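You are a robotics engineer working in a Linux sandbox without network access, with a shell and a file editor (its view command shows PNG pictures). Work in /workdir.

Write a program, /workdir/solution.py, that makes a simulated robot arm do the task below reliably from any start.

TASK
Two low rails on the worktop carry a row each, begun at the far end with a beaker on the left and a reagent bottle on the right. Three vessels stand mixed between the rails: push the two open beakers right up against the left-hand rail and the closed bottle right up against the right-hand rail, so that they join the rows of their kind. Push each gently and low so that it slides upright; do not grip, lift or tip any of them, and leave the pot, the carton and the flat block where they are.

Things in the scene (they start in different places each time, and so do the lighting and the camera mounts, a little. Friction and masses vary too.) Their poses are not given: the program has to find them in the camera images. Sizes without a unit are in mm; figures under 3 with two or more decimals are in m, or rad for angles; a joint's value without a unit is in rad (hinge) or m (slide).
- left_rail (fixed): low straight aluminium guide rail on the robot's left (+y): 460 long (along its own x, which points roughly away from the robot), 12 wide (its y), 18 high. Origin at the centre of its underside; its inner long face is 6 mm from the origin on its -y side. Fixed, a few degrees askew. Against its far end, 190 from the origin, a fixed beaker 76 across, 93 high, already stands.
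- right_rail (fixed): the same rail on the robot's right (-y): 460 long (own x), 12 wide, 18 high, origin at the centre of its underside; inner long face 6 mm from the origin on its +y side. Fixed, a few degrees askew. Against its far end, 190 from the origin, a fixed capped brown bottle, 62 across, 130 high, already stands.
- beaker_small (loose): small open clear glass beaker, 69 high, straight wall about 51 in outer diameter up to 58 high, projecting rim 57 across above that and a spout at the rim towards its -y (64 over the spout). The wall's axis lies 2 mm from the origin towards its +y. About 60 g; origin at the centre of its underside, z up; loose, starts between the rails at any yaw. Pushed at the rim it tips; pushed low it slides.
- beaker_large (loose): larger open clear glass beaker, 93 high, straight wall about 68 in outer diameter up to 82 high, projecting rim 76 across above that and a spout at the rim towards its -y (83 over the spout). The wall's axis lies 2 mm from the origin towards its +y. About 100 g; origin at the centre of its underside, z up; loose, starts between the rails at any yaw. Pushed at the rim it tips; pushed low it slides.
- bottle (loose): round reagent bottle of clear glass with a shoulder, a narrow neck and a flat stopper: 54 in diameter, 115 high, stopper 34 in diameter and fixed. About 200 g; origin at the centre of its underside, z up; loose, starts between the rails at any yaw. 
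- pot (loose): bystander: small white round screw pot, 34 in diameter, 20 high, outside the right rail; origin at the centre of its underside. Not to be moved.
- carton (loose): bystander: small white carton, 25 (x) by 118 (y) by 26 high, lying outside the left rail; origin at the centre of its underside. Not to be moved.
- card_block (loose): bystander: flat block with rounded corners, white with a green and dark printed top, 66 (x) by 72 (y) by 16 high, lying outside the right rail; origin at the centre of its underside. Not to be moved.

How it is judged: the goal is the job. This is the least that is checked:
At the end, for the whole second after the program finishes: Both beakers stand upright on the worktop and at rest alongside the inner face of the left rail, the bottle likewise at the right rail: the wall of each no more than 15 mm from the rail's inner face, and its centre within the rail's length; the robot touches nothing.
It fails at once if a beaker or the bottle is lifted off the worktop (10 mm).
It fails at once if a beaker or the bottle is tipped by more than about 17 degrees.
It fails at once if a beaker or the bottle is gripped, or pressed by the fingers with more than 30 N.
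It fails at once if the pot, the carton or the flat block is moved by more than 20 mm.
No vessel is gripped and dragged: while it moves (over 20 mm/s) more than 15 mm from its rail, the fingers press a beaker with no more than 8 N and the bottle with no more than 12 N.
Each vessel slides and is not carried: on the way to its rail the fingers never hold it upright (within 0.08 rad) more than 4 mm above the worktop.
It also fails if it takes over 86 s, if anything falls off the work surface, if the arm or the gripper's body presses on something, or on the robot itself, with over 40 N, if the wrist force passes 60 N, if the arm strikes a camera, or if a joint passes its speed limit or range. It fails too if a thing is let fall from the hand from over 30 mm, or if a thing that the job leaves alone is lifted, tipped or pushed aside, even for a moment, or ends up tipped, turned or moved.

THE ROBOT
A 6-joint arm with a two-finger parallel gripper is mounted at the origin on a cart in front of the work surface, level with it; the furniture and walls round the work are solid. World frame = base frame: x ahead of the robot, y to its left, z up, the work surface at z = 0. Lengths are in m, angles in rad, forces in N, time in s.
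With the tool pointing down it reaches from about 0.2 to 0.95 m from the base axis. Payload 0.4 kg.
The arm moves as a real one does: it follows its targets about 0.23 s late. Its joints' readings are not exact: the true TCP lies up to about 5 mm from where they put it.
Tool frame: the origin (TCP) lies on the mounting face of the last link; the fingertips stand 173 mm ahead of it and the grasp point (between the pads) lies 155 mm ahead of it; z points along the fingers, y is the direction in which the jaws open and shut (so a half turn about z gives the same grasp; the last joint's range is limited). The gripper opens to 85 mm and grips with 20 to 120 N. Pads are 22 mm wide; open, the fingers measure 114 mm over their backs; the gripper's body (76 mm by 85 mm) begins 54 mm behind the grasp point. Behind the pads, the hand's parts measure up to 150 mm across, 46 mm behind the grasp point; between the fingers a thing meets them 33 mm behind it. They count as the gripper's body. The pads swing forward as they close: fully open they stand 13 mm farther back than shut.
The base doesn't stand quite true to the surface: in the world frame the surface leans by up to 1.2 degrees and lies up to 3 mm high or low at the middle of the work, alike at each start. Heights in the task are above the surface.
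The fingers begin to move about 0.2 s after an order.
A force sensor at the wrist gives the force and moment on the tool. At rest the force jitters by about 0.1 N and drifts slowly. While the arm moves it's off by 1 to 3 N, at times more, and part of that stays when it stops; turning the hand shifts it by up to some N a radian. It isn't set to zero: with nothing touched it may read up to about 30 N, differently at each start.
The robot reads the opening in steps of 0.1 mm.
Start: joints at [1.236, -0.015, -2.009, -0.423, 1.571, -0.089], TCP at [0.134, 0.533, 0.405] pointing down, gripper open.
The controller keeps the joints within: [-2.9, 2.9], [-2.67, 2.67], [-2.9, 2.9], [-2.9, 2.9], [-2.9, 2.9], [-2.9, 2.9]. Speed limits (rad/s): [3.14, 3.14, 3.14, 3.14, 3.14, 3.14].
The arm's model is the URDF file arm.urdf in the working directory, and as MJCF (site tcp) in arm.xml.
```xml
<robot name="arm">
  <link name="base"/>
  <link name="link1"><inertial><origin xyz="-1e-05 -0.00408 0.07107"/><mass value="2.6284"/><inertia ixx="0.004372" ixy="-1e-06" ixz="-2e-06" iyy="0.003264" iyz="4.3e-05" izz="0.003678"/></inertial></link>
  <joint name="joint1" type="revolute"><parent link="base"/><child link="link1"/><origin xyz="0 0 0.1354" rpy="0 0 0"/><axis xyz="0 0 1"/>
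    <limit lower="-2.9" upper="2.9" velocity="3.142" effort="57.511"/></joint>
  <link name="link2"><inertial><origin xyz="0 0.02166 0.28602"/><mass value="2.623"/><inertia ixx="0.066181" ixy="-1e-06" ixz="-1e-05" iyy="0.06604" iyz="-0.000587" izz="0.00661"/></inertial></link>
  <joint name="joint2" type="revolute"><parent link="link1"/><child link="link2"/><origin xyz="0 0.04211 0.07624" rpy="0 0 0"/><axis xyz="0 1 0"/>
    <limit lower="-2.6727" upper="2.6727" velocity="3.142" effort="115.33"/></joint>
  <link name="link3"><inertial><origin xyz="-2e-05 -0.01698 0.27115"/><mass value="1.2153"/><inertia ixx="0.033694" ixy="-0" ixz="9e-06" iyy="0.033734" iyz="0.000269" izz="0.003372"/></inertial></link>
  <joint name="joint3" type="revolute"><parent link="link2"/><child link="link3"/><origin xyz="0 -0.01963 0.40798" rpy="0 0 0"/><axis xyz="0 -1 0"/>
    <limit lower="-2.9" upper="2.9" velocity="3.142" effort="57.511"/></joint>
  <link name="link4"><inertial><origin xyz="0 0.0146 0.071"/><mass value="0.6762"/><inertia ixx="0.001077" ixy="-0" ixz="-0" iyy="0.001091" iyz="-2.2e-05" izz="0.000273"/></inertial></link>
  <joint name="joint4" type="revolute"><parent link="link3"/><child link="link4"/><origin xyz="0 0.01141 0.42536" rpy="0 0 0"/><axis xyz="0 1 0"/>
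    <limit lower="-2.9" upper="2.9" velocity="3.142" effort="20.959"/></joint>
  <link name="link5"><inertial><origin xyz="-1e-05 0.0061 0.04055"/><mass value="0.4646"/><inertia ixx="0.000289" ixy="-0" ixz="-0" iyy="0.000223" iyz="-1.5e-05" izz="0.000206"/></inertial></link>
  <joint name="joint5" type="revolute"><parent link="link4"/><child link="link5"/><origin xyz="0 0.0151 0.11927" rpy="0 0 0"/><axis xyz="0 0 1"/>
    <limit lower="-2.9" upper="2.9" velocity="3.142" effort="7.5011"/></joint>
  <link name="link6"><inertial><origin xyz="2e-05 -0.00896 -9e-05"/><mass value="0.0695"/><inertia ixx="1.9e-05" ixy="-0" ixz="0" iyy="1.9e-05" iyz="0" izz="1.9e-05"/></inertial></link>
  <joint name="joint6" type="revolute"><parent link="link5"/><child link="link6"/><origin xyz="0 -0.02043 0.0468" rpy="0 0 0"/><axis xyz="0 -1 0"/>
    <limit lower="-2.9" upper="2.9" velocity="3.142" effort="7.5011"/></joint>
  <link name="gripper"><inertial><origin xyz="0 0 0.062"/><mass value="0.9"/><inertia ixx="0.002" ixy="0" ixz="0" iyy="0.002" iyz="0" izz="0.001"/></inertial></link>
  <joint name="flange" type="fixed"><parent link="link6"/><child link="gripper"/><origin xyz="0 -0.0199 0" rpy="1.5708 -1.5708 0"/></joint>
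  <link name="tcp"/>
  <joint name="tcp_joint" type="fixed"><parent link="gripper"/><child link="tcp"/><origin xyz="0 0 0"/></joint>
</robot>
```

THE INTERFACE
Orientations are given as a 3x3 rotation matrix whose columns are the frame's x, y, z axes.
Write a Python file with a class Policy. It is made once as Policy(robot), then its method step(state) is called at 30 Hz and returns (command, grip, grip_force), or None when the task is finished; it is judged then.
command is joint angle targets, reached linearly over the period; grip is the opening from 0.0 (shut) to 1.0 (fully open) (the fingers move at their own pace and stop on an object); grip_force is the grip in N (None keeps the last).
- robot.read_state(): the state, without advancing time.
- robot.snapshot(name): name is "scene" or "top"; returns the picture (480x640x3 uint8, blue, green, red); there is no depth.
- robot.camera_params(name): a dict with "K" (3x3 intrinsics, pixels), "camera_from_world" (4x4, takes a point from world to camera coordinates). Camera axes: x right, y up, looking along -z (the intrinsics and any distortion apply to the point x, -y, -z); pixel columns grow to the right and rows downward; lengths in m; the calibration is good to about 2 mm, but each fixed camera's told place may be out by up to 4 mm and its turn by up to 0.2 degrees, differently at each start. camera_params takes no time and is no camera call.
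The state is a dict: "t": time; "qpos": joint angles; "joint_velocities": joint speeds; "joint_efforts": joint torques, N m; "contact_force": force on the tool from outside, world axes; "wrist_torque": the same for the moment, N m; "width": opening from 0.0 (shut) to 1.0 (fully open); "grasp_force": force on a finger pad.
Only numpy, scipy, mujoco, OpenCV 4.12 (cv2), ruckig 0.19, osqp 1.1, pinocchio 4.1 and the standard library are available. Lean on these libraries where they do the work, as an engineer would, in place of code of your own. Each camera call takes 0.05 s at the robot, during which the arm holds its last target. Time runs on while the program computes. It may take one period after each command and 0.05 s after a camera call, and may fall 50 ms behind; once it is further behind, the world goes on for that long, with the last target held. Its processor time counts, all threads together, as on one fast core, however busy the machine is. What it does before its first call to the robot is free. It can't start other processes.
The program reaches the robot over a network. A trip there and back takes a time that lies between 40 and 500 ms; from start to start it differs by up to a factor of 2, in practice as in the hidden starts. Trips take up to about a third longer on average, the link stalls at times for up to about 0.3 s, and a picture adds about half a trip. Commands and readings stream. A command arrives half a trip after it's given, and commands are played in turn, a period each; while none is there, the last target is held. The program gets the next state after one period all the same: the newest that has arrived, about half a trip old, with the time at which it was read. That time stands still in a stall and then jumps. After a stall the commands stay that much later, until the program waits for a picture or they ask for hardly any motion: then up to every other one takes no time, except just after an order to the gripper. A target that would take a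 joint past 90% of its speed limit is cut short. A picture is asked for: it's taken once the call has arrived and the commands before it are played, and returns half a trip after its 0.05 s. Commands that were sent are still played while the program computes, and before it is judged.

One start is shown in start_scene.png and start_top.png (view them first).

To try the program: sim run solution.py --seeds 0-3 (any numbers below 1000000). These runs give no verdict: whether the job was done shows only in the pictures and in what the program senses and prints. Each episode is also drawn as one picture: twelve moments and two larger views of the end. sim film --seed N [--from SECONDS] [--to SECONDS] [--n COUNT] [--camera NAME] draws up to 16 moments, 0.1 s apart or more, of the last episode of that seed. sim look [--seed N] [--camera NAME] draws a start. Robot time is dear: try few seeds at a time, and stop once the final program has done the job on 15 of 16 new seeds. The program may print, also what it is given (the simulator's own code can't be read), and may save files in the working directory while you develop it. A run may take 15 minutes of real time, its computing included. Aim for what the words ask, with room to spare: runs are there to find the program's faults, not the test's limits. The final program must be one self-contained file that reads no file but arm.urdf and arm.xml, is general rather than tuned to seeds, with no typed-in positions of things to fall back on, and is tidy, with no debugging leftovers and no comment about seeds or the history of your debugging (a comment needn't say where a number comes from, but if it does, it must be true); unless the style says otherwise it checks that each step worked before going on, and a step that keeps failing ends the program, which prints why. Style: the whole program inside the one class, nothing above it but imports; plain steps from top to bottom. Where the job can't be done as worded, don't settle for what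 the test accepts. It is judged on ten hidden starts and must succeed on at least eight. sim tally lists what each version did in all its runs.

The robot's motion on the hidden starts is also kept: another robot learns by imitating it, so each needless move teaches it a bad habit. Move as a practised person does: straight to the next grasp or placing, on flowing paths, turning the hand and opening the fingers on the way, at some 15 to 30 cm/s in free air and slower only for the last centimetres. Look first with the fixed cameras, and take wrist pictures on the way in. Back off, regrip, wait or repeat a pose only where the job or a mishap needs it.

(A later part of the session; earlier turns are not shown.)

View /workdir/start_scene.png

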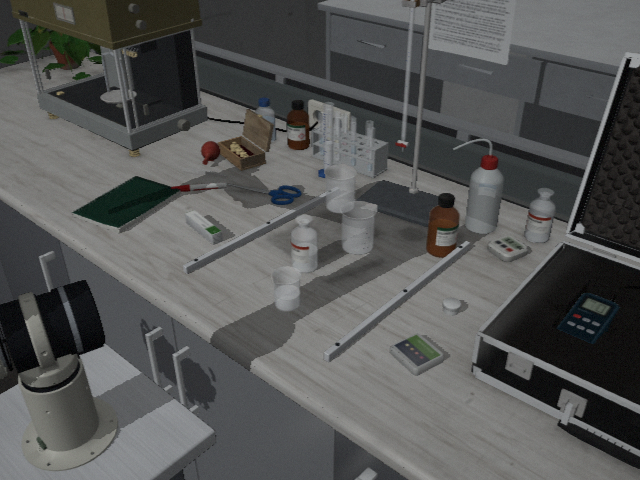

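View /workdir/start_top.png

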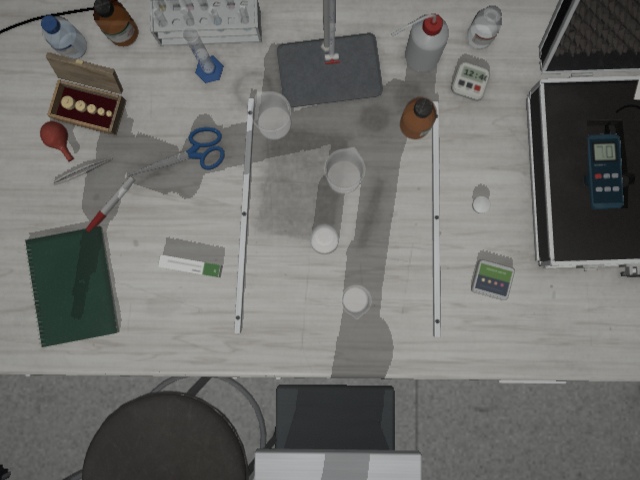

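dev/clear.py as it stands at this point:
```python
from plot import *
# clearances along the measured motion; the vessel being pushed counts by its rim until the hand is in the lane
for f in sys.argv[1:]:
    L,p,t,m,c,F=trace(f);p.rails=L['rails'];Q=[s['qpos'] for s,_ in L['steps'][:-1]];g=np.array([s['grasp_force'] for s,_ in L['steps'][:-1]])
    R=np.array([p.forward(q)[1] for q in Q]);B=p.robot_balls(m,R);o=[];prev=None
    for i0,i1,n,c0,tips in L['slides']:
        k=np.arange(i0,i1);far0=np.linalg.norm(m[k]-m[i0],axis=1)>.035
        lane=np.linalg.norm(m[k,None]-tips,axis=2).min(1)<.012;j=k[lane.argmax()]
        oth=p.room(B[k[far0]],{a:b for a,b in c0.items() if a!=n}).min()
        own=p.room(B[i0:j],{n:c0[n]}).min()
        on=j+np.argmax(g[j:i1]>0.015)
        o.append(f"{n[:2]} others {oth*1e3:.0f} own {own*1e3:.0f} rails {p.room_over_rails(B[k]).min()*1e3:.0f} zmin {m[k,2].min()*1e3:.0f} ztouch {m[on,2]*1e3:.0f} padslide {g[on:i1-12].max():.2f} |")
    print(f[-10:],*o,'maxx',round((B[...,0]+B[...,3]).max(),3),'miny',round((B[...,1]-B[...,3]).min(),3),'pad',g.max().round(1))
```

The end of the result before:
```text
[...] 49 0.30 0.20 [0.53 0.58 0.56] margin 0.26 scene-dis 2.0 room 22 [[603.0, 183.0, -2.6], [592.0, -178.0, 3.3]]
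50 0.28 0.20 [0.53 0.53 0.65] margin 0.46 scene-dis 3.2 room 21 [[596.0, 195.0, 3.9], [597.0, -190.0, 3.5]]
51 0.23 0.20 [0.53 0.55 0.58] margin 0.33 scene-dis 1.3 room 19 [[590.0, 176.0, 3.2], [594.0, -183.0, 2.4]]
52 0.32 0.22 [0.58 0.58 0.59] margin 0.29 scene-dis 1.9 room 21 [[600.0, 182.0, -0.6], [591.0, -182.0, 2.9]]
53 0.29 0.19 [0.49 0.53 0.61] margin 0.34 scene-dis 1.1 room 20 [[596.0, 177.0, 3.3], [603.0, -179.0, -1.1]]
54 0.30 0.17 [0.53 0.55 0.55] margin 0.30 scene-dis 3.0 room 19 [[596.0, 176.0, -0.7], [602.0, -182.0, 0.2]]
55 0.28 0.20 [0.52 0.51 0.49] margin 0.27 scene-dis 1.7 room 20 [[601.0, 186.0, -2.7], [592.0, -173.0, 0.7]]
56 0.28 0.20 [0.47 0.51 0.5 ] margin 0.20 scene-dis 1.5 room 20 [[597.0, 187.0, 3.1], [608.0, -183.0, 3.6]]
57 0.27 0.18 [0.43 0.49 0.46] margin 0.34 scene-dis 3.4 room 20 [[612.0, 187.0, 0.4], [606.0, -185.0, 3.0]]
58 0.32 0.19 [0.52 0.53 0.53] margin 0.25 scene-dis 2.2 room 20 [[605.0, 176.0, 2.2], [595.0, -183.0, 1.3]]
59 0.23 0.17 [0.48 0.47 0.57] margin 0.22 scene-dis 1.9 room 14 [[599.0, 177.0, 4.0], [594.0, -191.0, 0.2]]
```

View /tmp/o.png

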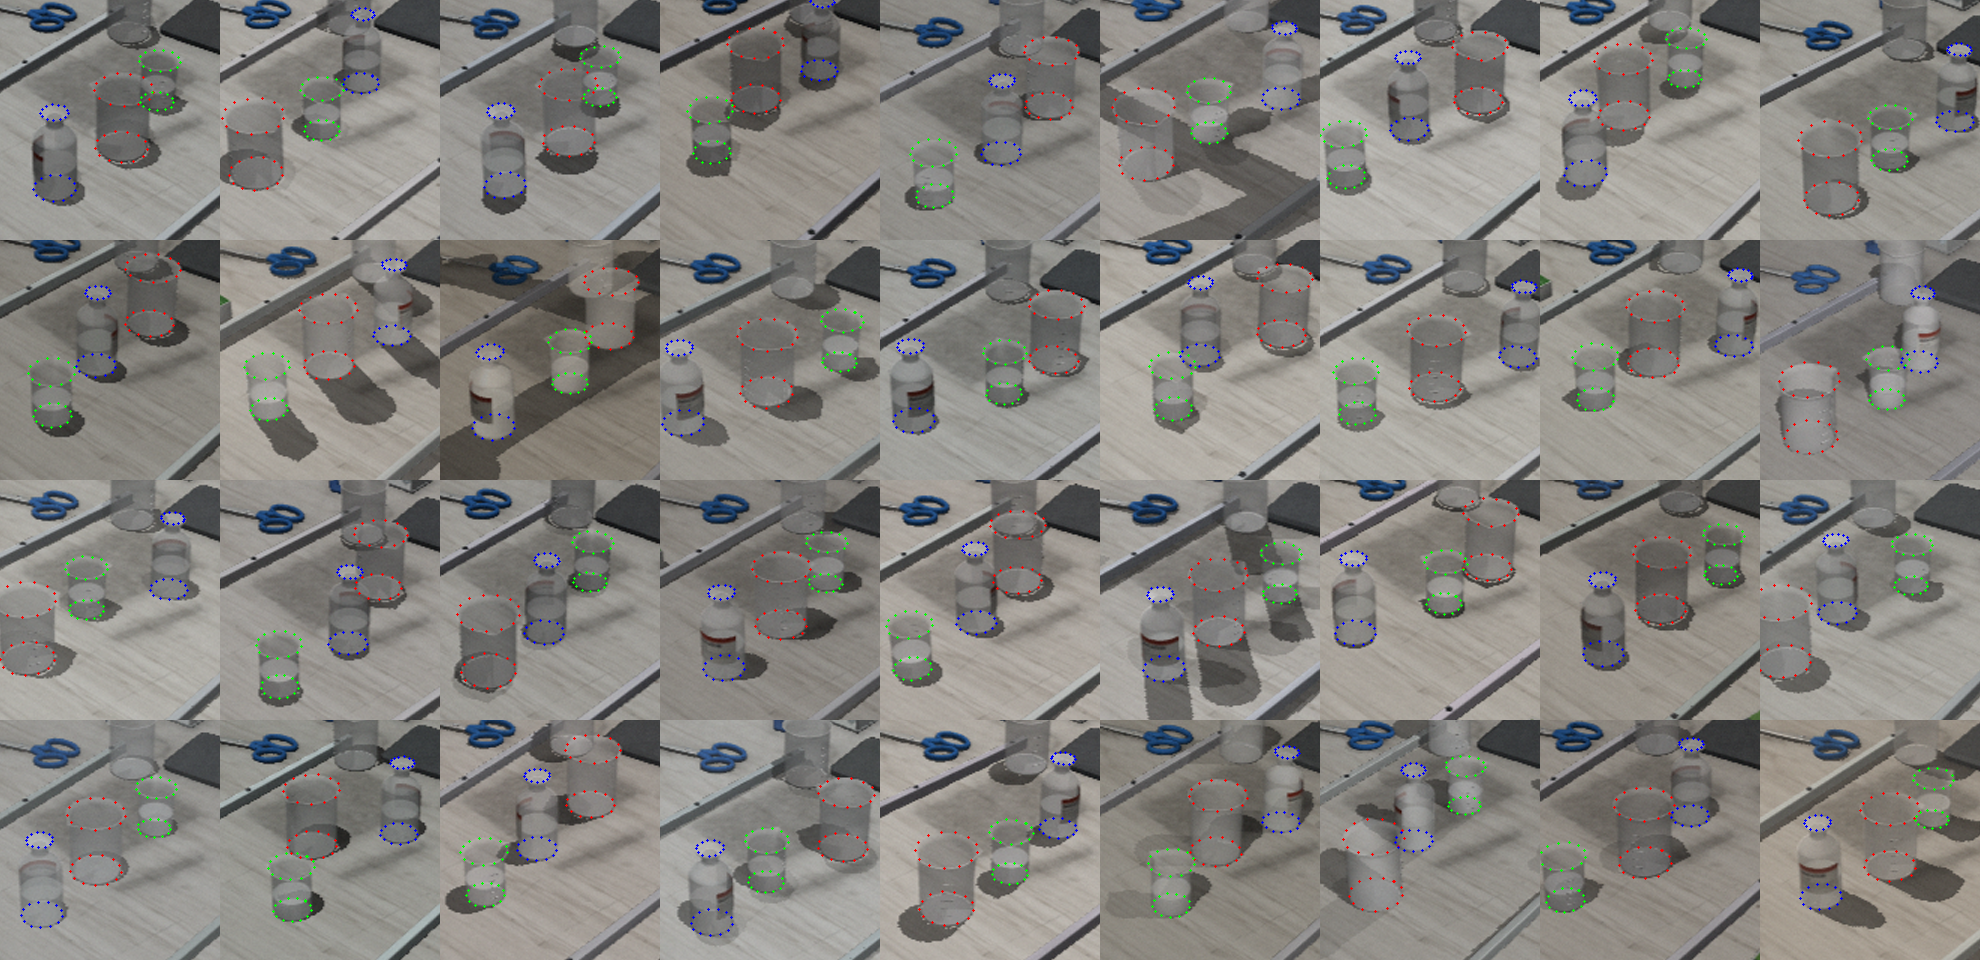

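```bash
cd /workdir; rm logs/*; cat solution.py dev/tail.py > dev/run.py; sim run dev/run.py --seeds 103,21,135 --film; python dev/clear.py logs/*
```

```bash
cd /workdir; cat solution.py; awk 'length>110' solution.py
```

```text
seed 103: ran (23.58 s, 0.28 s of it while the program computed)
  peaks (forces smoothed over 0.04 s; joint_speed as a share of its limit): {'wrist_N': 12.09, 'joint_speed': 0.45}
  printed:
    t8.0 bottle ok=True x0.44 room 20 det 0.17 touch -0.7 rail 0.0 diff 0.8 pad 1.27
    t14.1 large beaker ok=True x0.54 room 20 det 0.00 touch 2.6 rail -0.0 diff -2.6 pad 0.41
    t20.4 small beaker ok=True x0.66 room 36 det 0.00 touch -0.7 rail -0.0 diff 0.7 pad 0.41
    t21.6 large beaker score 0.49 off [-4.5 -3.6] gap 3.4
    t21.6 small beaker score 0.42 off [-4.5 -1.2] gap 1.0
    t21.6 bottle score 0.47 off [0.3 0.9] gap 0.9
    Done. Gaps to the rails, mm: {'large beaker': 3.4, 'small beaker': 1.0, 'bottle': 0.9}
    /workdir/logs/1799221826918009786.pkl
seed 21: ran (24.41 s, 0.29 s of it while the program computed)
  peaks (forces smoothed over 0.04 s; joint_speed as a share of its limit): {'wrist_N': 8.06, 'joint_speed': 0.42}
  printed:
    t7.7 large beaker ok=True x0.56 room 20 det 0.04 touch 2.0 rail -0.0 diff -2.0 pad 0.50
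    t14.7 small beaker ok=True x0.45 room 24 det 0.00 touch -3.0 rail -0.0 diff 3.0 pad 0.45
    t21.2 bottle ok=True x0.69 room 21 det 0.07 touch -2.2 rail -0.0 diff 2.2 pad 1.22
    t22.4 large beaker score 0.49 off [ 2.1 -1.5] gap 1.4
    t22.4 small beaker score 0.47 off [4.2 0.9] gap -1.1
    t22.4 bottle score 0.52 off [ 7.2 -0.3] gap 0.1
    Done. Gaps to the rails, mm: {'large beaker': 1.4, 'small beaker': -1.1, 'bottle': 0.1}
    /workdir/logs/1799221828345262806.pkl
seed 135: ran (22.62 s, 0.29 s of it while the program computed)
  peaks (forces smoothed over 0.04 s; joint_speed as a share of its limit): {'wrist_N': 8.78, 'joint_speed': 0.59}
  printed:
    t8.1 bottle ok=True x0.46 room 14 det 0.29 touch -0.8 rail 0.0 diff 0.8 pad 0.88
    t13.9 large beaker ok=True x0.53 room 22 det 0.04 touch 0.0 rail 0.0 diff 0.0 pad 0.46
    t19.3 small beaker ok=True x0.67 room 31 det 0.00 touch 2.0 rail -0.0 diff -2.0 pad 0.39
    t20.4 large beaker score 0.48 off [-3.3 -2.1] gap 1.9
    t20.4 small beaker score 0.44 off [-3.9 -1.2] gap 0.9
    t20.4 bottle score 0.45 off [0.3 0.3] gap 0.3
    Done. Gaps to the rails, mm: {'large beaker': 1.9, 'small beaker': 0.9, 'bottle': 0.3}
    /workdir/logs/1799221824046616120.pkl
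seed 21 drawn, picture: /workdir/pics/film_75_21.png
seed 103 drawn, picture: /workdir/pics/film_75_103.png
seed 135 drawn, picture: /workdir/pics/film_75_135.png
3 run
616120.pkl bo others 14 own 23 rails 37 zmin 20 ztouch 20 padslide 0.67 | la others 11 own 15 rails 38 zmin 20 ztouch 21 padslide 0.31 | sm others 23 own 18 rails 49 zmin 19 ztouch 19 padslide 0.10 | maxx 0.753 miny -0.249 pad 3.3
009786.pkl bo others 20 own 25 rails 41 zmin 21 ztouch 21 padslide 0.43 | la others 19 own 17 rails 34 zmin 20 ztouch 20 padslide 0.18 | sm others 21 own 18 rails 51 zmin 19 ztouch 20 padslide 0.14 | maxx 0.74 miny -0.289 pad 4.9
262806.pkl la others 20 own 16 rails 50 zmin 21 ztouch 22 padslide 0.23 | sm others 26 own 20 rails 31 zmin 20 ztouch 21 padslide 0.09 | bo others 13 own 22 rails 38 zmin 20 ztouch 23 padslide 0.71 | maxx 0.752 miny -0.265 pad 3.5
```

```text
import itertools

import cv2
import mujoco
import numpy as np
from scipy.interpolate import BPoly
from scipy.spatial.transform import Rotation, Slerp


class Policy:
    """Slides two beakers to the left rail and a bottle to the right rail.

    The fingers stay a little apart, much less than a vessel's width, so that their two tips
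    cradle its wall just above the worktop. The hand leans back to keep clear of the rim.
    Lengths are in m. "Tip" is the point midway between the two pushing corners of the pads.
    """

    LEFT, RIGHT = 1, -1
    # radius and wall: the straight wall; reach: widest radius, spout included;
    # rings: (radius, height) of the circles that show in the pictures.
    VESSELS = {
        "large beaker": dict(side=LEFT, radius=0.034, wall=0.082, reach=0.045, height=0.093,
                             rings=[(0.034, 0.002), (0.033, 0.088), (0.0375, 0.092)]),
        "small beaker": dict(side=LEFT, radius=0.0255, wall=0.058, reach=0.036, height=0.069,
                             rings=[(0.0235, 0.001), (0.022, 0.028), (0.024, 0.064), (0.028, 0.068)]),
        "bottle": dict(side=RIGHT, radius=0.027, wall=0.072, reach=0.027, height=0.115,
                       rings=[(0.026, 0.0), (0.0245, 0.041), (0.023, 0.078), (0.0105, 0.097),
                              (0.016, 0.114)]),
    }
    # The fixed vessel that begins each row: (radius at the rail, reach, height).
    ROW_HEADS = {LEFT: (0.036, 0.045, 0.093), RIGHT: (0.031, 0.031, 0.130)}
    ROW_HEAD_AT, RAIL_HALF_LENGTH, RAIL_HALF_WIDTH, RAIL_HEIGHT = 0.19, 0.23, 0.006, 0.018
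    SCREW_PITCH = 0.2           # screws at the rail's middle and this far to either side
    MIN_MATCH = 0.2             # least outline score that counts as seeing a vessel

    OPENING, FULL_OPENING = 0.025, 0.085
    FINGER_LENGTH, PAD_HALF_WIDTH = 0.173, 0.011
    CORNER_ROUNDING = 0.002     # a vessel sits this much deeper than sharp pad corners would allow
    LEAN = np.radians(38)
    PUSH_HEIGHT = 0.021
    # Balls (x, y, z, radius) that cover one quarter of the hand, in the tool frame.
    HAND_QUARTER = [(0.004, 0.020, 0.166, 0.008), (0.004, 0.021, 0.148, 0.009),
                    (0.010, 0.023, 0.128, 0.010), (0.006, 0.037, 0.120, 0.009),
                    (0.006, 0.048, 0.098, 0.009), (0.006, 0.058, 0.077, 0.009),
                    (0.012, 0.018, 0.078, 0.026), (0.002, 0.004, 0.045, 0.040),
                    (0.0, 0.0, 0.005, 0.042)]
    # The wrist: from the TCP back to joint 5, from there to joint 4, and out along its motor.
    WRIST_BACK, WRIST_LENGTH, MOTOR_LENGTH, WRIST_RADIUS = 0.040, 0.166, 0.06, 0.038
    SHOULDER_OFFSET = 0.049

    LANE_CLEARANCE = 0.02       # wanted between the robot and whatever it is not pushing
    SWING_CLEARANCE = 0.03      # the same between pushes, where the trailing arm cuts corners
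    RUN_UP = 0.015              # level approach before the expected touch
    OVERRUN = 0.02              # how far past its expected place the rail is felt for
    CREEP, BLIND_CREEP = 0.004, 0.012   # slow stretch before the rail, with and without a felt touch
    AT_RAIL = 0.008             # the largest gap, as the cameras read it, that passes the last check
    FREE_SPEED, PUSH_SPEED, TOUCH_SPEED, CREEP_SPEED = 0.26, 0.08, 0.04, 0.005
    ACCELERATION = 0.6
    TOUCH_FORCE = 0.015         # on a pad, N
    RAIL_FORCE, BUMP_FORCE = 4.0, 15.0  # at the wrist, N
    PERIOD = 1 / 30

    def __init__(self, robot):
        cv2.setNumThreads(1)
        self.robot = robot
        self.model = mujoco.MjModel.from_xml_path("arm.xml")
        self.data = mujoco.MjData(self.model)
        self.hand = np.unique([(sx * x, sy * y, z, r) for x, y, z, r in self.HAND_QUARTER
                               for sx in (1, -1) for sy in (1, -1)], axis=0)
        self.job = self.run()

    def step(self, state):
        self.state = state
        try:
            return next(self.job), self.OPENING / self.FULL_OPENING, 20.0
        except StopIteration:
            return None
        except RuntimeError as reason:
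            print("Stopped:", reason)
            return None

    # ------------------------------------------------------------------ the job

    def run(self):
        self.halt()
        self.unloaded = np.array(self.state["contact_force"])
        self.hand_offset = np.zeros(3)      # from the cameras' frame to the arm's, learnt by touch
        self.jaw_sign = np.sign(self.rotation[0, 1])
        out_of_view = self.tip(), self.rotation

        for attempt in range(3):
            # 1. Find the rails and the vessels, with the arm out of the cameras' way.
            if attempt > 0:
                yield from self.move_to(*out_of_view)
            self.survey()

            # 2. Choose the order and the lanes that leave the hand enough room.
            pushes = self.plan([name for name in self.VESSELS if not self.at_rail(name)])

            # 3. Swing in behind each vessel and slide it until its rail is felt.
            for push in pushes:
                if not (yield from self.slide(push)):
                    break

            # 4. Take the hand away and check both rows.
            if pushes:
                yield from self.withdraw()
            if self.rows_complete():
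                print("Done. Gaps to the rails, mm:",
                      {name: round(1000 * self.gap(name), 1) for name in self.VESSELS})
                return
        raise RuntimeError("three rounds of pushing did not bring every vessel to its rail")

    def survey(self):
        for _ in range(3):
            self.take_pictures()
            if self.find_rails() and self.find_vessels():
                return
        raise RuntimeError("the rails and all three vessels cannot be made out in the pictures")

    def slide(self, push):
        """One stroke from wherever the hand is. True if the vessel met its rail where expected."""
        name, tips, rotations = push["name"], push["tips"], push["rotations"]
        along = self.arc_length(tips)
        rail_at = along[-1] - self.OVERRUN
        heading = self.heading(rotations[-1])
        way_tips, way_rotations = self.way_to(tips[0], rotations[0])
        if way_tips is None:
            print(f"There is no free way to the {name} from here.")
            return False
        speeds = np.r_[np.full(len(way_tips) - 1, self.FREE_SPEED),
                       self.push_speeds(along, rail_at - self.BLIND_CREEP)]

        touched, last_free, pads, wrists = False, 0.0, [], []
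        for q in self.follow(np.r_[way_tips[:-1], tips], np.r_[way_rotations[:-1], rotations], speeds):
            yield q
            pad, wrist = self.state["grasp_force"], np.array(self.state["contact_force"])
            if np.linalg.norm(wrist - self.unloaded) > self.BUMP_FORCE:
                self.halt()
                print(f"Met something while going for the {name}.")
                return False

            # How far the hand really is along the lane, once it is in it.
            off_lane = np.linalg.norm(tips - self.tip(*self.forward(self.state["qpos"])), axis=1)
            if off_lane.min() > 0.01:
                continue
            reached = along[off_lane.argmin()]

            # The first touch shows how hand and cameras differ, and so where the rail will come.
            if not touched and reached < 2 * self.RUN_UP:
                touched = pad > self.TOUCH_FORCE
                if touched:
                    rail_at += last_free - self.RUN_UP
                    speeds[-len(tips):] = self.push_speeds(along, rail_at - self.CREEP)
                last_free = reached

            # Learn what sliding feels like, then wait for clearly more than that.
            if reached < rail_at - self.BLIND_CREEP or not pads:
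                pads.append(pad)
                wrists.append(wrist)
                self.unloaded = np.median(wrists, axis=0)
            elif (pad > 2 * np.median(pads) + 0.25
                  or (self.unloaded - wrist) @ heading > self.RAIL_FORCE):
                self.centres[name] = push["goal"]
                self.hand_offset += (reached - along[-1] + self.OVERRUN) * heading
                return True
        print(f"The {name} was not felt to meet its rail.")
        return False

    def push_speeds(self, along, creep_from):
        cruise = np.where(along < 1.7 * self.RUN_UP, self.TOUCH_SPEED, self.PUSH_SPEED)
        slowing = np.sqrt(self.CREEP_SPEED ** 2 + 0.4 * np.maximum(creep_from - along, 0))
        return np.minimum(cruise, slowing)

    def withdraw(self):
        """Backs off level, so as not to drag the glass up, and rises clear of the vessels."""
        start, back = self.tip(), -self.heading(self.rotation)
        end = np.r_[(start + 0.06 * back)[:2], max(start[2], 0.16)]
        yield from self.glide(self.bezier([start, start + 0.03 * back, start + 0.06 * back, end]),
                              self.rotation)

    def move_to(self, tip, rotation):
        yield from self.glide(self.bezier([self.tip(), tip]), rotation)

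    def rows_complete(self):
        self.take_pictures()
        astray = []
        for name, centre in self.centres.items():
            score, self.centres[name] = self.refine(name, centre, 0.012)
            if score < self.MIN_MATCH or not self.at_rail(name):
                astray.append(name)
        if astray:
            print("Not seen at the rail:", ", ".join(astray))
        return not astray

    def gap(self, name):
        vessel = self.VESSELS[name]
        rail = self.rails[vessel["side"]]
        return float((self.centres[name] - rail["face"]) @ rail["inward"] - vessel["radius"])

    def at_rail(self, name):
        rail = self.rails[self.VESSELS[name]["side"]]
        along = (self.centres[name] - rail["face"]) @ rail["along"]
        return self.gap(name) < self.AT_RAIL and abs(along) < self.RAIL_HALF_LENGTH

    # ------------------------------------------------------------------ seeing

    def take_pictures(self):
        """Keeps each camera's log brightness and its edges, as strength and doubled angle."""
        self.pictures, self.edges = {}, {}
        for camera, half_strength in (("top", 0.015), ("scene", 0.02)):
            grey = cv2.cvtColor(self.robot.snapshot(camera).astype(np.float32), cv2.COLOR_BGR2GRAY)
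            self.pictures[camera] = cv2.log(grey + 8)
            smooth = cv2.GaussianBlur(self.pictures[camera], (0, 0), 0.65)
            gx, gy = cv2.Sobel(smooth, -1, 1, 0, scale=1 / 8), cv2.Sobel(smooth, -1, 0, 1, scale=1 / 8)
            size = cv2.magnitude(gx, gy)
            weight = 1 / (size * (size + half_strength) + 1e-9)
            self.edges[camera] = cv2.merge([(gx * gx - gy * gy) * weight, 2 * gx * gy * weight])

    def project(self, camera, points):
        pixels = points @ self.cameras[camera][:, :3].T + self.cameras[camera][:, 3]
        return pixels[:, :2] / pixels[:, 2:]

    def dark_spots(self, camera):
        """Small round dark spots: their places at the height of a rail's top, and their strengths."""
        smooth = cv2.GaussianBlur(self.pictures[camera], (0, 0), 1.2)
        xx, yy, xy = (cv2.Sobel(smooth, -1, dx, dy, scale=0.25) for dx, dy in ((2, 0), (0, 2), (1, 1)))
        spot = (xx + yy) / 2 - cv2.magnitude((xx - yy) / 2, xy)
        peaks = (spot == cv2.dilate(spot, np.ones((5, 5)))) & (spot > 0.02)
        v, u = np.array(np.nonzero(peaks[1:-1, 1:-1])) + 1
        peak = spot[v, u]
        du, dv = ((a - b) / (2 * (a + b - 2 * peak) - 1e-9)
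                  for a, b in ((spot[v, u - 1], spot[v, u + 1]), (spot[v - 1, u], spot[v + 1, u])))
        matrix = self.cameras[camera]
        plane = np.c_[matrix[:, :2], matrix[:, 2] * self.RAIL_HEIGHT + matrix[:, 3]]
        return cv2.perspectiveTransform(np.c_[u + du, v + dv][None], np.linalg.inv(plane))[0], peak

    def find_rails(self):
        """Finds each rail by its near and middle screws, and makes the two cameras agree on them."""
        self.cameras = {}
        for camera in self.pictures:
            params = self.robot.camera_params(camera)
            self.cameras[camera] = params["K"] @ np.diag([1, -1, -1]) @ params["camera_from_world"][:3]
        top, top_strength = self.dark_spots("top")
        scene, scene_strength = self.dark_spots("scene")

        # A screw is a spot that both cameras put at about the same place.
        support = scene_strength * (np.linalg.norm(top[:, None] - scene, axis=2) < 0.022)
        strength = np.minimum(top_strength, support.max(axis=1))
        scene = scene[support.argmax(axis=1)]
        offset = scene - top

        screws = []
        for side in (self.LEFT, self.RIGHT):
            spots = np.flatnonzero((side * top[:, 1] > 0) & (strength > 0))
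            span = top[spots] - top[spots, None]
            fits = ((abs(np.linalg.norm(span, axis=2) - self.SCREW_PITCH) < 0.004)
                    & (span[..., 0] > self.SCREW_PITCH * np.cos(0.25)))
            pairs = [(min(strength[[a, b]]) * self.rail_score(top[b], top[b] - top[a]), a, b)
                     for a, b in spots[np.argwhere(fits)]
                     if np.linalg.norm(offset[a] - offset[b]) < 0.007]
            if not pairs:
                return False
            screws += max(pairs)[1:]

        places = top[screws] + offset[screws].mean(axis=0) / 2
        for camera, seen in (("top", top[screws]), ("scene", scene[screws])):
            correction = np.eye(4)
            correction[:2, [0, 1, 3]] = np.linalg.lstsq(np.c_[places, np.ones(4)], seen, rcond=None)[0].T
            self.cameras[camera] = self.cameras[camera] @ correction

        self.rails = {}
        for side, (near, middle) in ((self.LEFT, places[:2]), (self.RIGHT, places[2:])):
            along = (middle - near) / np.linalg.norm(middle - near)
            inward = side * np.array([along[1], -along[0]])
            face = middle + self.RAIL_HALF_WIDTH * inward
            head = face + self.ROW_HEAD_AT * along + self.ROW_HEADS[side][0] * inward
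            self.rails[side] = dict(face=face, along=along, inward=inward, head=head)
        return True

    def rail_score(self, middle, direction):
        """How well long edges show on both halves of a rail with this middle and direction."""
        along = np.r_[direction, 0] / np.linalg.norm(direction)
        line = np.linspace(-self.RAIL_HALF_LENGTH, self.RAIL_HALF_LENGTH, 80)[:, None] * along
        across = self.RAIL_HALF_WIDTH * np.array([-along[1], along[0], 0])
        scores = [self.edge_score("top", middle[None], np.r_[half + across, half - across]
                                  + [0, 0, self.RAIL_HEIGHT], along)[0] for half in np.split(line, 2)]
        return max(min(scores), 0.0)

    def edge_score(self, camera, centres, points, tangents):
        """For an outline put at each centre: 1 if it lies on strong edges all round, 0 by chance."""
        middle = points + np.r_[centres.mean(axis=0), 0]
        direction = self.project(camera, middle + 0.001 * tangents) - self.project(camera, middle)
< truncated lines 294-309 >
...ng), endpoint=False)
                points.append(np.c_[radius * np.cos(angle), radius * np.sin(angle), 0 * angle + height])
                tangents.append(np.c_[-np.sin(angle), np.cos(angle), 0 * angle])
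            if camera == "scene":
                eye = -np.linalg.solve(self.cameras[camera][:, :3], self.cameras[camera][:, 3])
                sight = centres.mean(axis=0) - eye[:2]
                flank = vessel["radius"] * np.array([-sight[1], sight[0]]) / np.linalg.norm(sight)
                heights = np.arange(0.006, vessel["wall"], spacing / 2)
                for sign in (1, -1):
                    points.append(np.c_[np.tile(sign * flank, (len(heights), 1)), heights])
                    tangents.append(np.tile([0.0, 0.0, 1.0], (len(heights), 1)))
            scores.append(self.edge_score(camera, centres, np.vstack(points), np.vstack(tangents)))
        return np.mean(scores, axis=0)

    def refine(self, name, centre, window):
        """The best score and centre for the vessel within the window round a guess."""
        for half, pitch in ((window, 0.0015), (0.0012, 0.0003)):
            ticks = np.arange(-half, half + pitch / 2, pitch)
            centres = centre + np.stack(np.meshgrid(ticks, ticks), axis=-1).reshape(-1, 2)
            scores = self.vessel_score(name, centres, self.edges, 0.003)
            centre = centres[scores.argmax()]
        return float(scores.max()), centre

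    def find_vessels(self):
        """Searches the space between the rails for the best three vessels that do not overlap."""
        left, right = self.rails[self.LEFT], self.rails[self.RIGHT]
        middle = (left["face"] + right["face"]) / 2
        xs = middle[0] + np.arange(-self.RAIL_HALF_LENGTH, self.ROW_HEAD_AT, 0.003)
        ys = np.arange(right["face"][1], left["face"][1], 0.003)
        grid = np.stack(np.meshgrid(xs, ys), axis=-1)
        taken = np.any([np.linalg.norm(grid - rail["head"], axis=2) < 0.05
                        for rail in (left, right)], axis=0)

        candidates = []
        for name in self.VESSELS:
            scores = self.vessel_score(name, grid.reshape(-1, 2), ["top"], 0.008).reshape(taken.shape)
            peaks = (scores == cv2.dilate(scores, np.ones((7, 7)))) & ~taken
            best = grid[peaks][np.argsort(-scores[peaks])[:6]]
            candidates.append([self.refine(name, centre, 0.006) for centre in best])

        apart = [trio for trio in itertools.product(*candidates)
                 if all(np.linalg.norm(a[1] - b[1]) > 0.05 for a, b in itertools.combinations(trio, 2))]
        trio = max(apart, key=lambda trio: sum(score for score, _ in trio), default=None)
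        if trio is None or min(score for score, _ in trio) < self.MIN_MATCH:
            return False
        self.centres = {name: centre for name, (_, centre) in zip(self.VESSELS, trio)}
        return True

    # ------------------------------------------------------------------ planning

    def plan(self, names):
        """The pushes, in the order with the least crowding and the least travel."""
        lanes = {name: self.lanes(name) for name in names}
        plans = []
        for order in itertools.permutations(names):
            centres, tip, rotation = dict(self.centres), self.tip(), self.rotation
            total, pushes = 0.0, []
            for name in order:
                others = {other: centre for other, centre in centres.items() if other != name}
                room = self.room(np.array([lane["balls"] for lane in lanes[name]]), others).min(axis=1)
                costs = (np.array([lane["detour"] for lane in lanes[name]])
                         + 60 * np.maximum(self.LANE_CLEARANCE - room, 0))
                push = dict(lanes[name][costs.argmin()], room=room[costs.argmin()])
                turn = Rotation.from_matrix(rotation.T @ push["rotations"][0]).magnitude()
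                total += costs.min() + np.linalg.norm(push["tips"][0] - tip) + 0.1 * turn
                centres[name], tip, rotation = push["goal"], push["tips"][-1], push["rotations"][-1]
                pushes.append(push)
            plans.append((total, pushes))
        pushes = min(plans, key=lambda plan: plan[0])[1]
        for push in pushes:
            if push["room"] < 0:
                raise RuntimeError(f"there is no free lane for the {push['name']}")
        return pushes

    def lanes(self, name):
        """Ways to push a vessel to its rail: square to it, on a slant, or on a gentle curve."""
        vessel, start = self.VESSELS[name], self.centres[name]
        rail = self.rails[vessel["side"]]
        length = self.gap(name)
        u = np.linspace(0, 1, 141)[:, None]
        lanes = []
        for slant, bend in itertools.product(0.07 * np.arange(-3, 4), 0.12 * np.arange(-3, 4)):
            path = start + length * ((slant * u + bend * u * (1 - u)) * rail["along"] - u * rail["inward"])
            headings = (slant + bend * (1 - 2 * u)) * rail["along"] - rail["inward"]
            headings /= np.linalg.norm(headings, axis=1, keepdims=True)
            goal = path[-1]
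            if (abs(slant - bend) > 0.45        # would glance along the rail
                    or abs((goal - rail["face"]) @ rail["along"]) > self.RAIL_HALF_LENGTH - 0.02):
                continue
            swept = np.c_[path[::14], np.tile([0.06, vessel["reach"]], (11, 1))]

            ends = np.linspace(0, 1, 21)[1:, None]
            path = np.r_[start - self.RUN_UP * ends[::-1] * headings[0], path,
                         goal + self.OVERRUN * ends * headings[-1]]
            headings = np.pad(headings, ((len(ends), len(ends)), (0, 0)), mode="edge")
            tips = np.c_[path - self.cradle_depth(name) * headings, np.full(len(path), self.PUSH_HEIGHT)]
            rotations = self.pushing_rotations(headings)
            robot = self.robot_balls(tips[:-len(ends):10], rotations[:-len(ends):10])
            lanes.append(dict(name=name, tips=tips, rotations=rotations, goal=goal,
                              balls=np.r_[robot.reshape(-1, 4), swept],
                              detour=0.5 * abs(slant) + 0.7 * abs(bend)))
        if not lanes:
            raise RuntimeError(f"the {name} stands beyond the end of its rail")
        return lanes

    def way_to(self, goal, goal_rotation):
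        """A short arch that backs off level, keeps clear, and comes in level behind a vessel."""
        start, ahead = self.tip(), self.heading(goal_rotation)
        back = -self.heading(self.rotation) if start[2] < 2 * self.PUSH_HEIGHT else np.zeros(3)
        arches = np.array([[start, start + 0.8 * off * back,
                            np.r_[(start + off * back)[:2], max(start[2], height)],
                            np.r_[(goal - on * ahead)[:2], height], goal - 0.8 * on * ahead, goal]
                           for height in np.arange(0.07, 0.33, 0.05)
                           for off in (0.06, 0.11) for on in (0.04, 0.07, 0.11)])
        ways = self.bezier(arches.swapaxes(0, 1)).swapaxes(0, 1)
        rotations = self.turn_to(goal_rotation, len(ways[0]))

        costs = []
        for tips in ways[:, ::5]:
            balls = self.robot_balls(tips, rotations[::5])
            room = np.minimum(self.room(balls, self.centres), self.room_over_rails(balls)).min(axis=1)
            along = self.arc_length(tips)
            crowding = np.maximum(self.SWING_CLEARANCE - room, 0) ** 2 @ np.gradient(along)
            # At both ends the fingers are meant to be near a vessel.
            free = np.all(room[(along > 0.03) & (along < along[-1] - 0.03)] > 0.002)
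            costs.append(along[-1] + 8000 * crowding if free else np.inf)
        return (ways[np.argmin(costs)] if min(costs) < np.inf else None), rotations

    def room(self, balls, centres):
        """Distance from each ball to the nearest of these vessels and of the two fixed ones."""
        cylinders = [(rail["head"], *self.ROW_HEADS[side][1:]) for side, rail in self.rails.items()]
        cylinders += [(centre, self.VESSELS[name]["reach"], self.VESSELS[name]["height"])
                      for name, centre in centres.items()]
        distances = []
        for centre, radius, height in cylinders:
            beside = np.hypot(balls[..., 0] - centre[0], balls[..., 1] - centre[1]) - radius
            above = balls[..., 2] - height
            distances.append(np.where(above > 0, np.hypot(np.maximum(beside, 0), above), beside))
        return np.min(distances, axis=0) - balls[..., 3]

    def room_over_rails(self, balls):
        """Distance from each ball to the rails and to the low things that lie outside them."""
        inside = np.min([(balls[..., :2] - rail["face"]) @ rail["inward"]
                         for rail in self.rails.values()], axis=0)
        return np.hypot(np.maximum(inside, 0), np.maximum(balls[..., 2] - 0.03, 0)) - balls[..., 3]

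    def robot_balls(self, tips, rotations):
        """Balls (x, y, z, radius) that cover the hand and the wrist link, for each pose."""
        tcps = self.tcps(tips, rotations) - self.hand_offset
        hand = tcps[:, None] + np.einsum("nij,bj->nbi", rotations, self.hand[:, :3])
        wrists = tcps - self.WRIST_BACK * rotations[:, :, 2]
        azimuth = (np.arctan2(wrists[:, 1], wrists[:, 0])
                   - np.arcsin(self.SHOULDER_OFFSET / np.hypot(wrists[:, 0], wrists[:, 1])))
        sideways = np.c_[-np.sin(azimuth), np.cos(azimuth), 0 * azimuth]
        link = np.cross(sideways, rotations[:, :, 2])
        link /= np.linalg.norm(link, axis=1, keepdims=True)
        wrist = wrists[:, None] + np.linspace(0, self.WRIST_LENGTH, 6)[:, None] * link[:, None]
        motor = wrist[:, -1:] - self.MOTOR_LENGTH * sideways[:, None]
        radii = np.r_[self.hand[:, 3], np.full(7, self.WRIST_RADIUS)]
        return np.dstack([np.concatenate([hand, wrist, motor], axis=1), np.tile(radii, (len(tips), 1))])

    # ------------------------------------------------------------------ hand geometry

    def cradle_depth(self, name):
        """How far a cradled vessel's centre stands ahead of the tip."""
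        return np.sqrt(self.VESSELS[name]["radius"] ** 2 - (self.OPENING / 2) ** 2) - self.CORNER_ROUNDING

    def pushing_rotations(self, headings):
        """Fingers pointing down and along the heading, jaws level and across it."""
        z = np.c_[np.sin(self.LEAN) * headings, np.full(len(headings), -np.cos(self.LEAN))]
        y = np.c_[headings[:, 1], -headings[:, 0], np.zeros(len(headings))]
        y *= self.jaw_sign * np.sign(y[:, :1])
        return np.stack([np.cross(y, z), y, z], axis=-1)

    @staticmethod
    def heading(rotation):
        return np.r_[rotation[:2, 2], 0] / np.linalg.norm(rotation[:2, 2])

    def tcps(self, tips, rotations):
        """TCP positions for these tips. The pushing corners are the upper ones of the leaning pads."""
        corner = self.PAD_HALF_WIDTH * rotations[..., 2:, 0] / np.sin(self.LEAN)
        return tips + self.hand_offset - self.FINGER_LENGTH * rotations[..., 2] - corner * rotations[..., 0]

    def tip(self, tcp=None, rotation=None):
        """The tip for a pose; by default for the pose last ordered."""
        if tcp is None:
            tcp, rotation = self.tcp, self.rotation
        return tcp - self.tcps(np.zeros(3), rotation)

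    # ------------------------------------------------------------------ moving

    @staticmethod
    def arc_length(points):
        return np.r_[0, np.cumsum(np.linalg.norm(np.diff(points, axis=0), axis=1))]

    @staticmethod
    def bezier(controls):
        return BPoly(np.array(controls)[:, None], [0, 1])(np.linspace(0, 1, 161))

    def turn_to(self, rotation, count):
        """Rotations that ease from the present one to the given one, ending a little early."""
        progress = np.clip((np.linspace(0, 1, count) - 0.08) / 0.8, 0, 1)
        turn = Slerp([0, 1], Rotation.from_matrix([self.rotation, rotation]))
        return turn(progress ** 2 * (3 - 2 * progress)).as_matrix()

    def glide(self, tips, rotation):
        """A move through free air that ends at rest."""
        for q in self.follow(tips, self.turn_to(rotation, len(tips)), np.full(len(tips), self.FREE_SPEED)):
            yield q
            if np.linalg.norm(self.state["contact_force"] - self.unloaded) > 2 * self.BUMP_FORCE:
                self.halt()
                yield self.q
                raise RuntimeError("the arm met something in what should be free air")

    def follow(self, tips, rotations, speeds):
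        """Joint targets along the poses, one a period. The caller may alter speeds on the way."""
        tcps = self.tcps(tips, rotations)
        steps = np.maximum(np.diff(self.arc_length(tips)), 0.8 * np.diff(self.arc_length(tcps)))
        along = np.r_[0, np.cumsum(steps + 1e-9)]
        turn = Slerp(along, Rotation.from_matrix(rotations))
        bend = np.linalg.norm(np.gradient(np.gradient(tips, along, axis=0), along, axis=0), axis=1)

        speed, recent = 0.0, [0.0] * 5      # averaging the last five places rounds off the jerk
        while recent[0] < along[-1]:
            # As fast as the speeds, the bends and the acceleration allow, here and further on.
            squared = np.minimum(speeds ** 2, self.ACCELERATION / (bend + 1e-6))
            squared[-1] = 0
            ahead = along >= recent[-1]
            braking = squared[ahead] + 2 * self.ACCELERATION * (along[ahead] - recent[-1])
            speed = min(speed + self.ACCELERATION * self.PERIOD, np.sqrt(braking.min()),
                        np.interp(recent[-1], along, speeds))
            recent = recent[1:] + [min(recent[-1] + speed * self.PERIOD, along[-1])]

            place = min(np.mean(recent), along[-1])
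            self.tcp = np.array([np.interp(place, along, axis) for axis in tcps.T])
            self.rotation = turn(place).as_matrix()
            self.q = self.inverse(self.tcp, self.rotation)
            yield self.q

    def halt(self):
        """Makes the arm's present pose the target."""
        self.q = np.array(self.state["qpos"])
        self.tcp, self.rotation = self.forward(self.q)

    def forward(self, q):
        self.data.qpos[:] = q
        mujoco.mj_kinematics(self.model, self.data)
        site = self.data.site("tcp")
        return site.xpos.copy(), site.xmat.reshape(3, 3).copy()

    def inverse(self, tcp, rotation):
        q, jacobian = self.q.copy(), np.zeros((6, 6))
        for _ in range(10):
            at, facing = self.forward(q)
            error = np.r_[tcp - at, Rotation.from_matrix(rotation @ facing.T).as_rotvec()]
            if np.linalg.norm(error) < 1e-5 and np.all(abs(q) < self.model.jnt_range[:, 1] - 0.05):
                return q
            mujoco.mj_comPos(self.model, self.data)
            mujoco.mj_jacSite(self.model, self.data, jacobian[:3], jacobian[3:], self.model.site("tcp").id)
            q += np.linalg.solve(jacobian, error)
        raise RuntimeError("a pose on the way is out of the arm's reach")
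```

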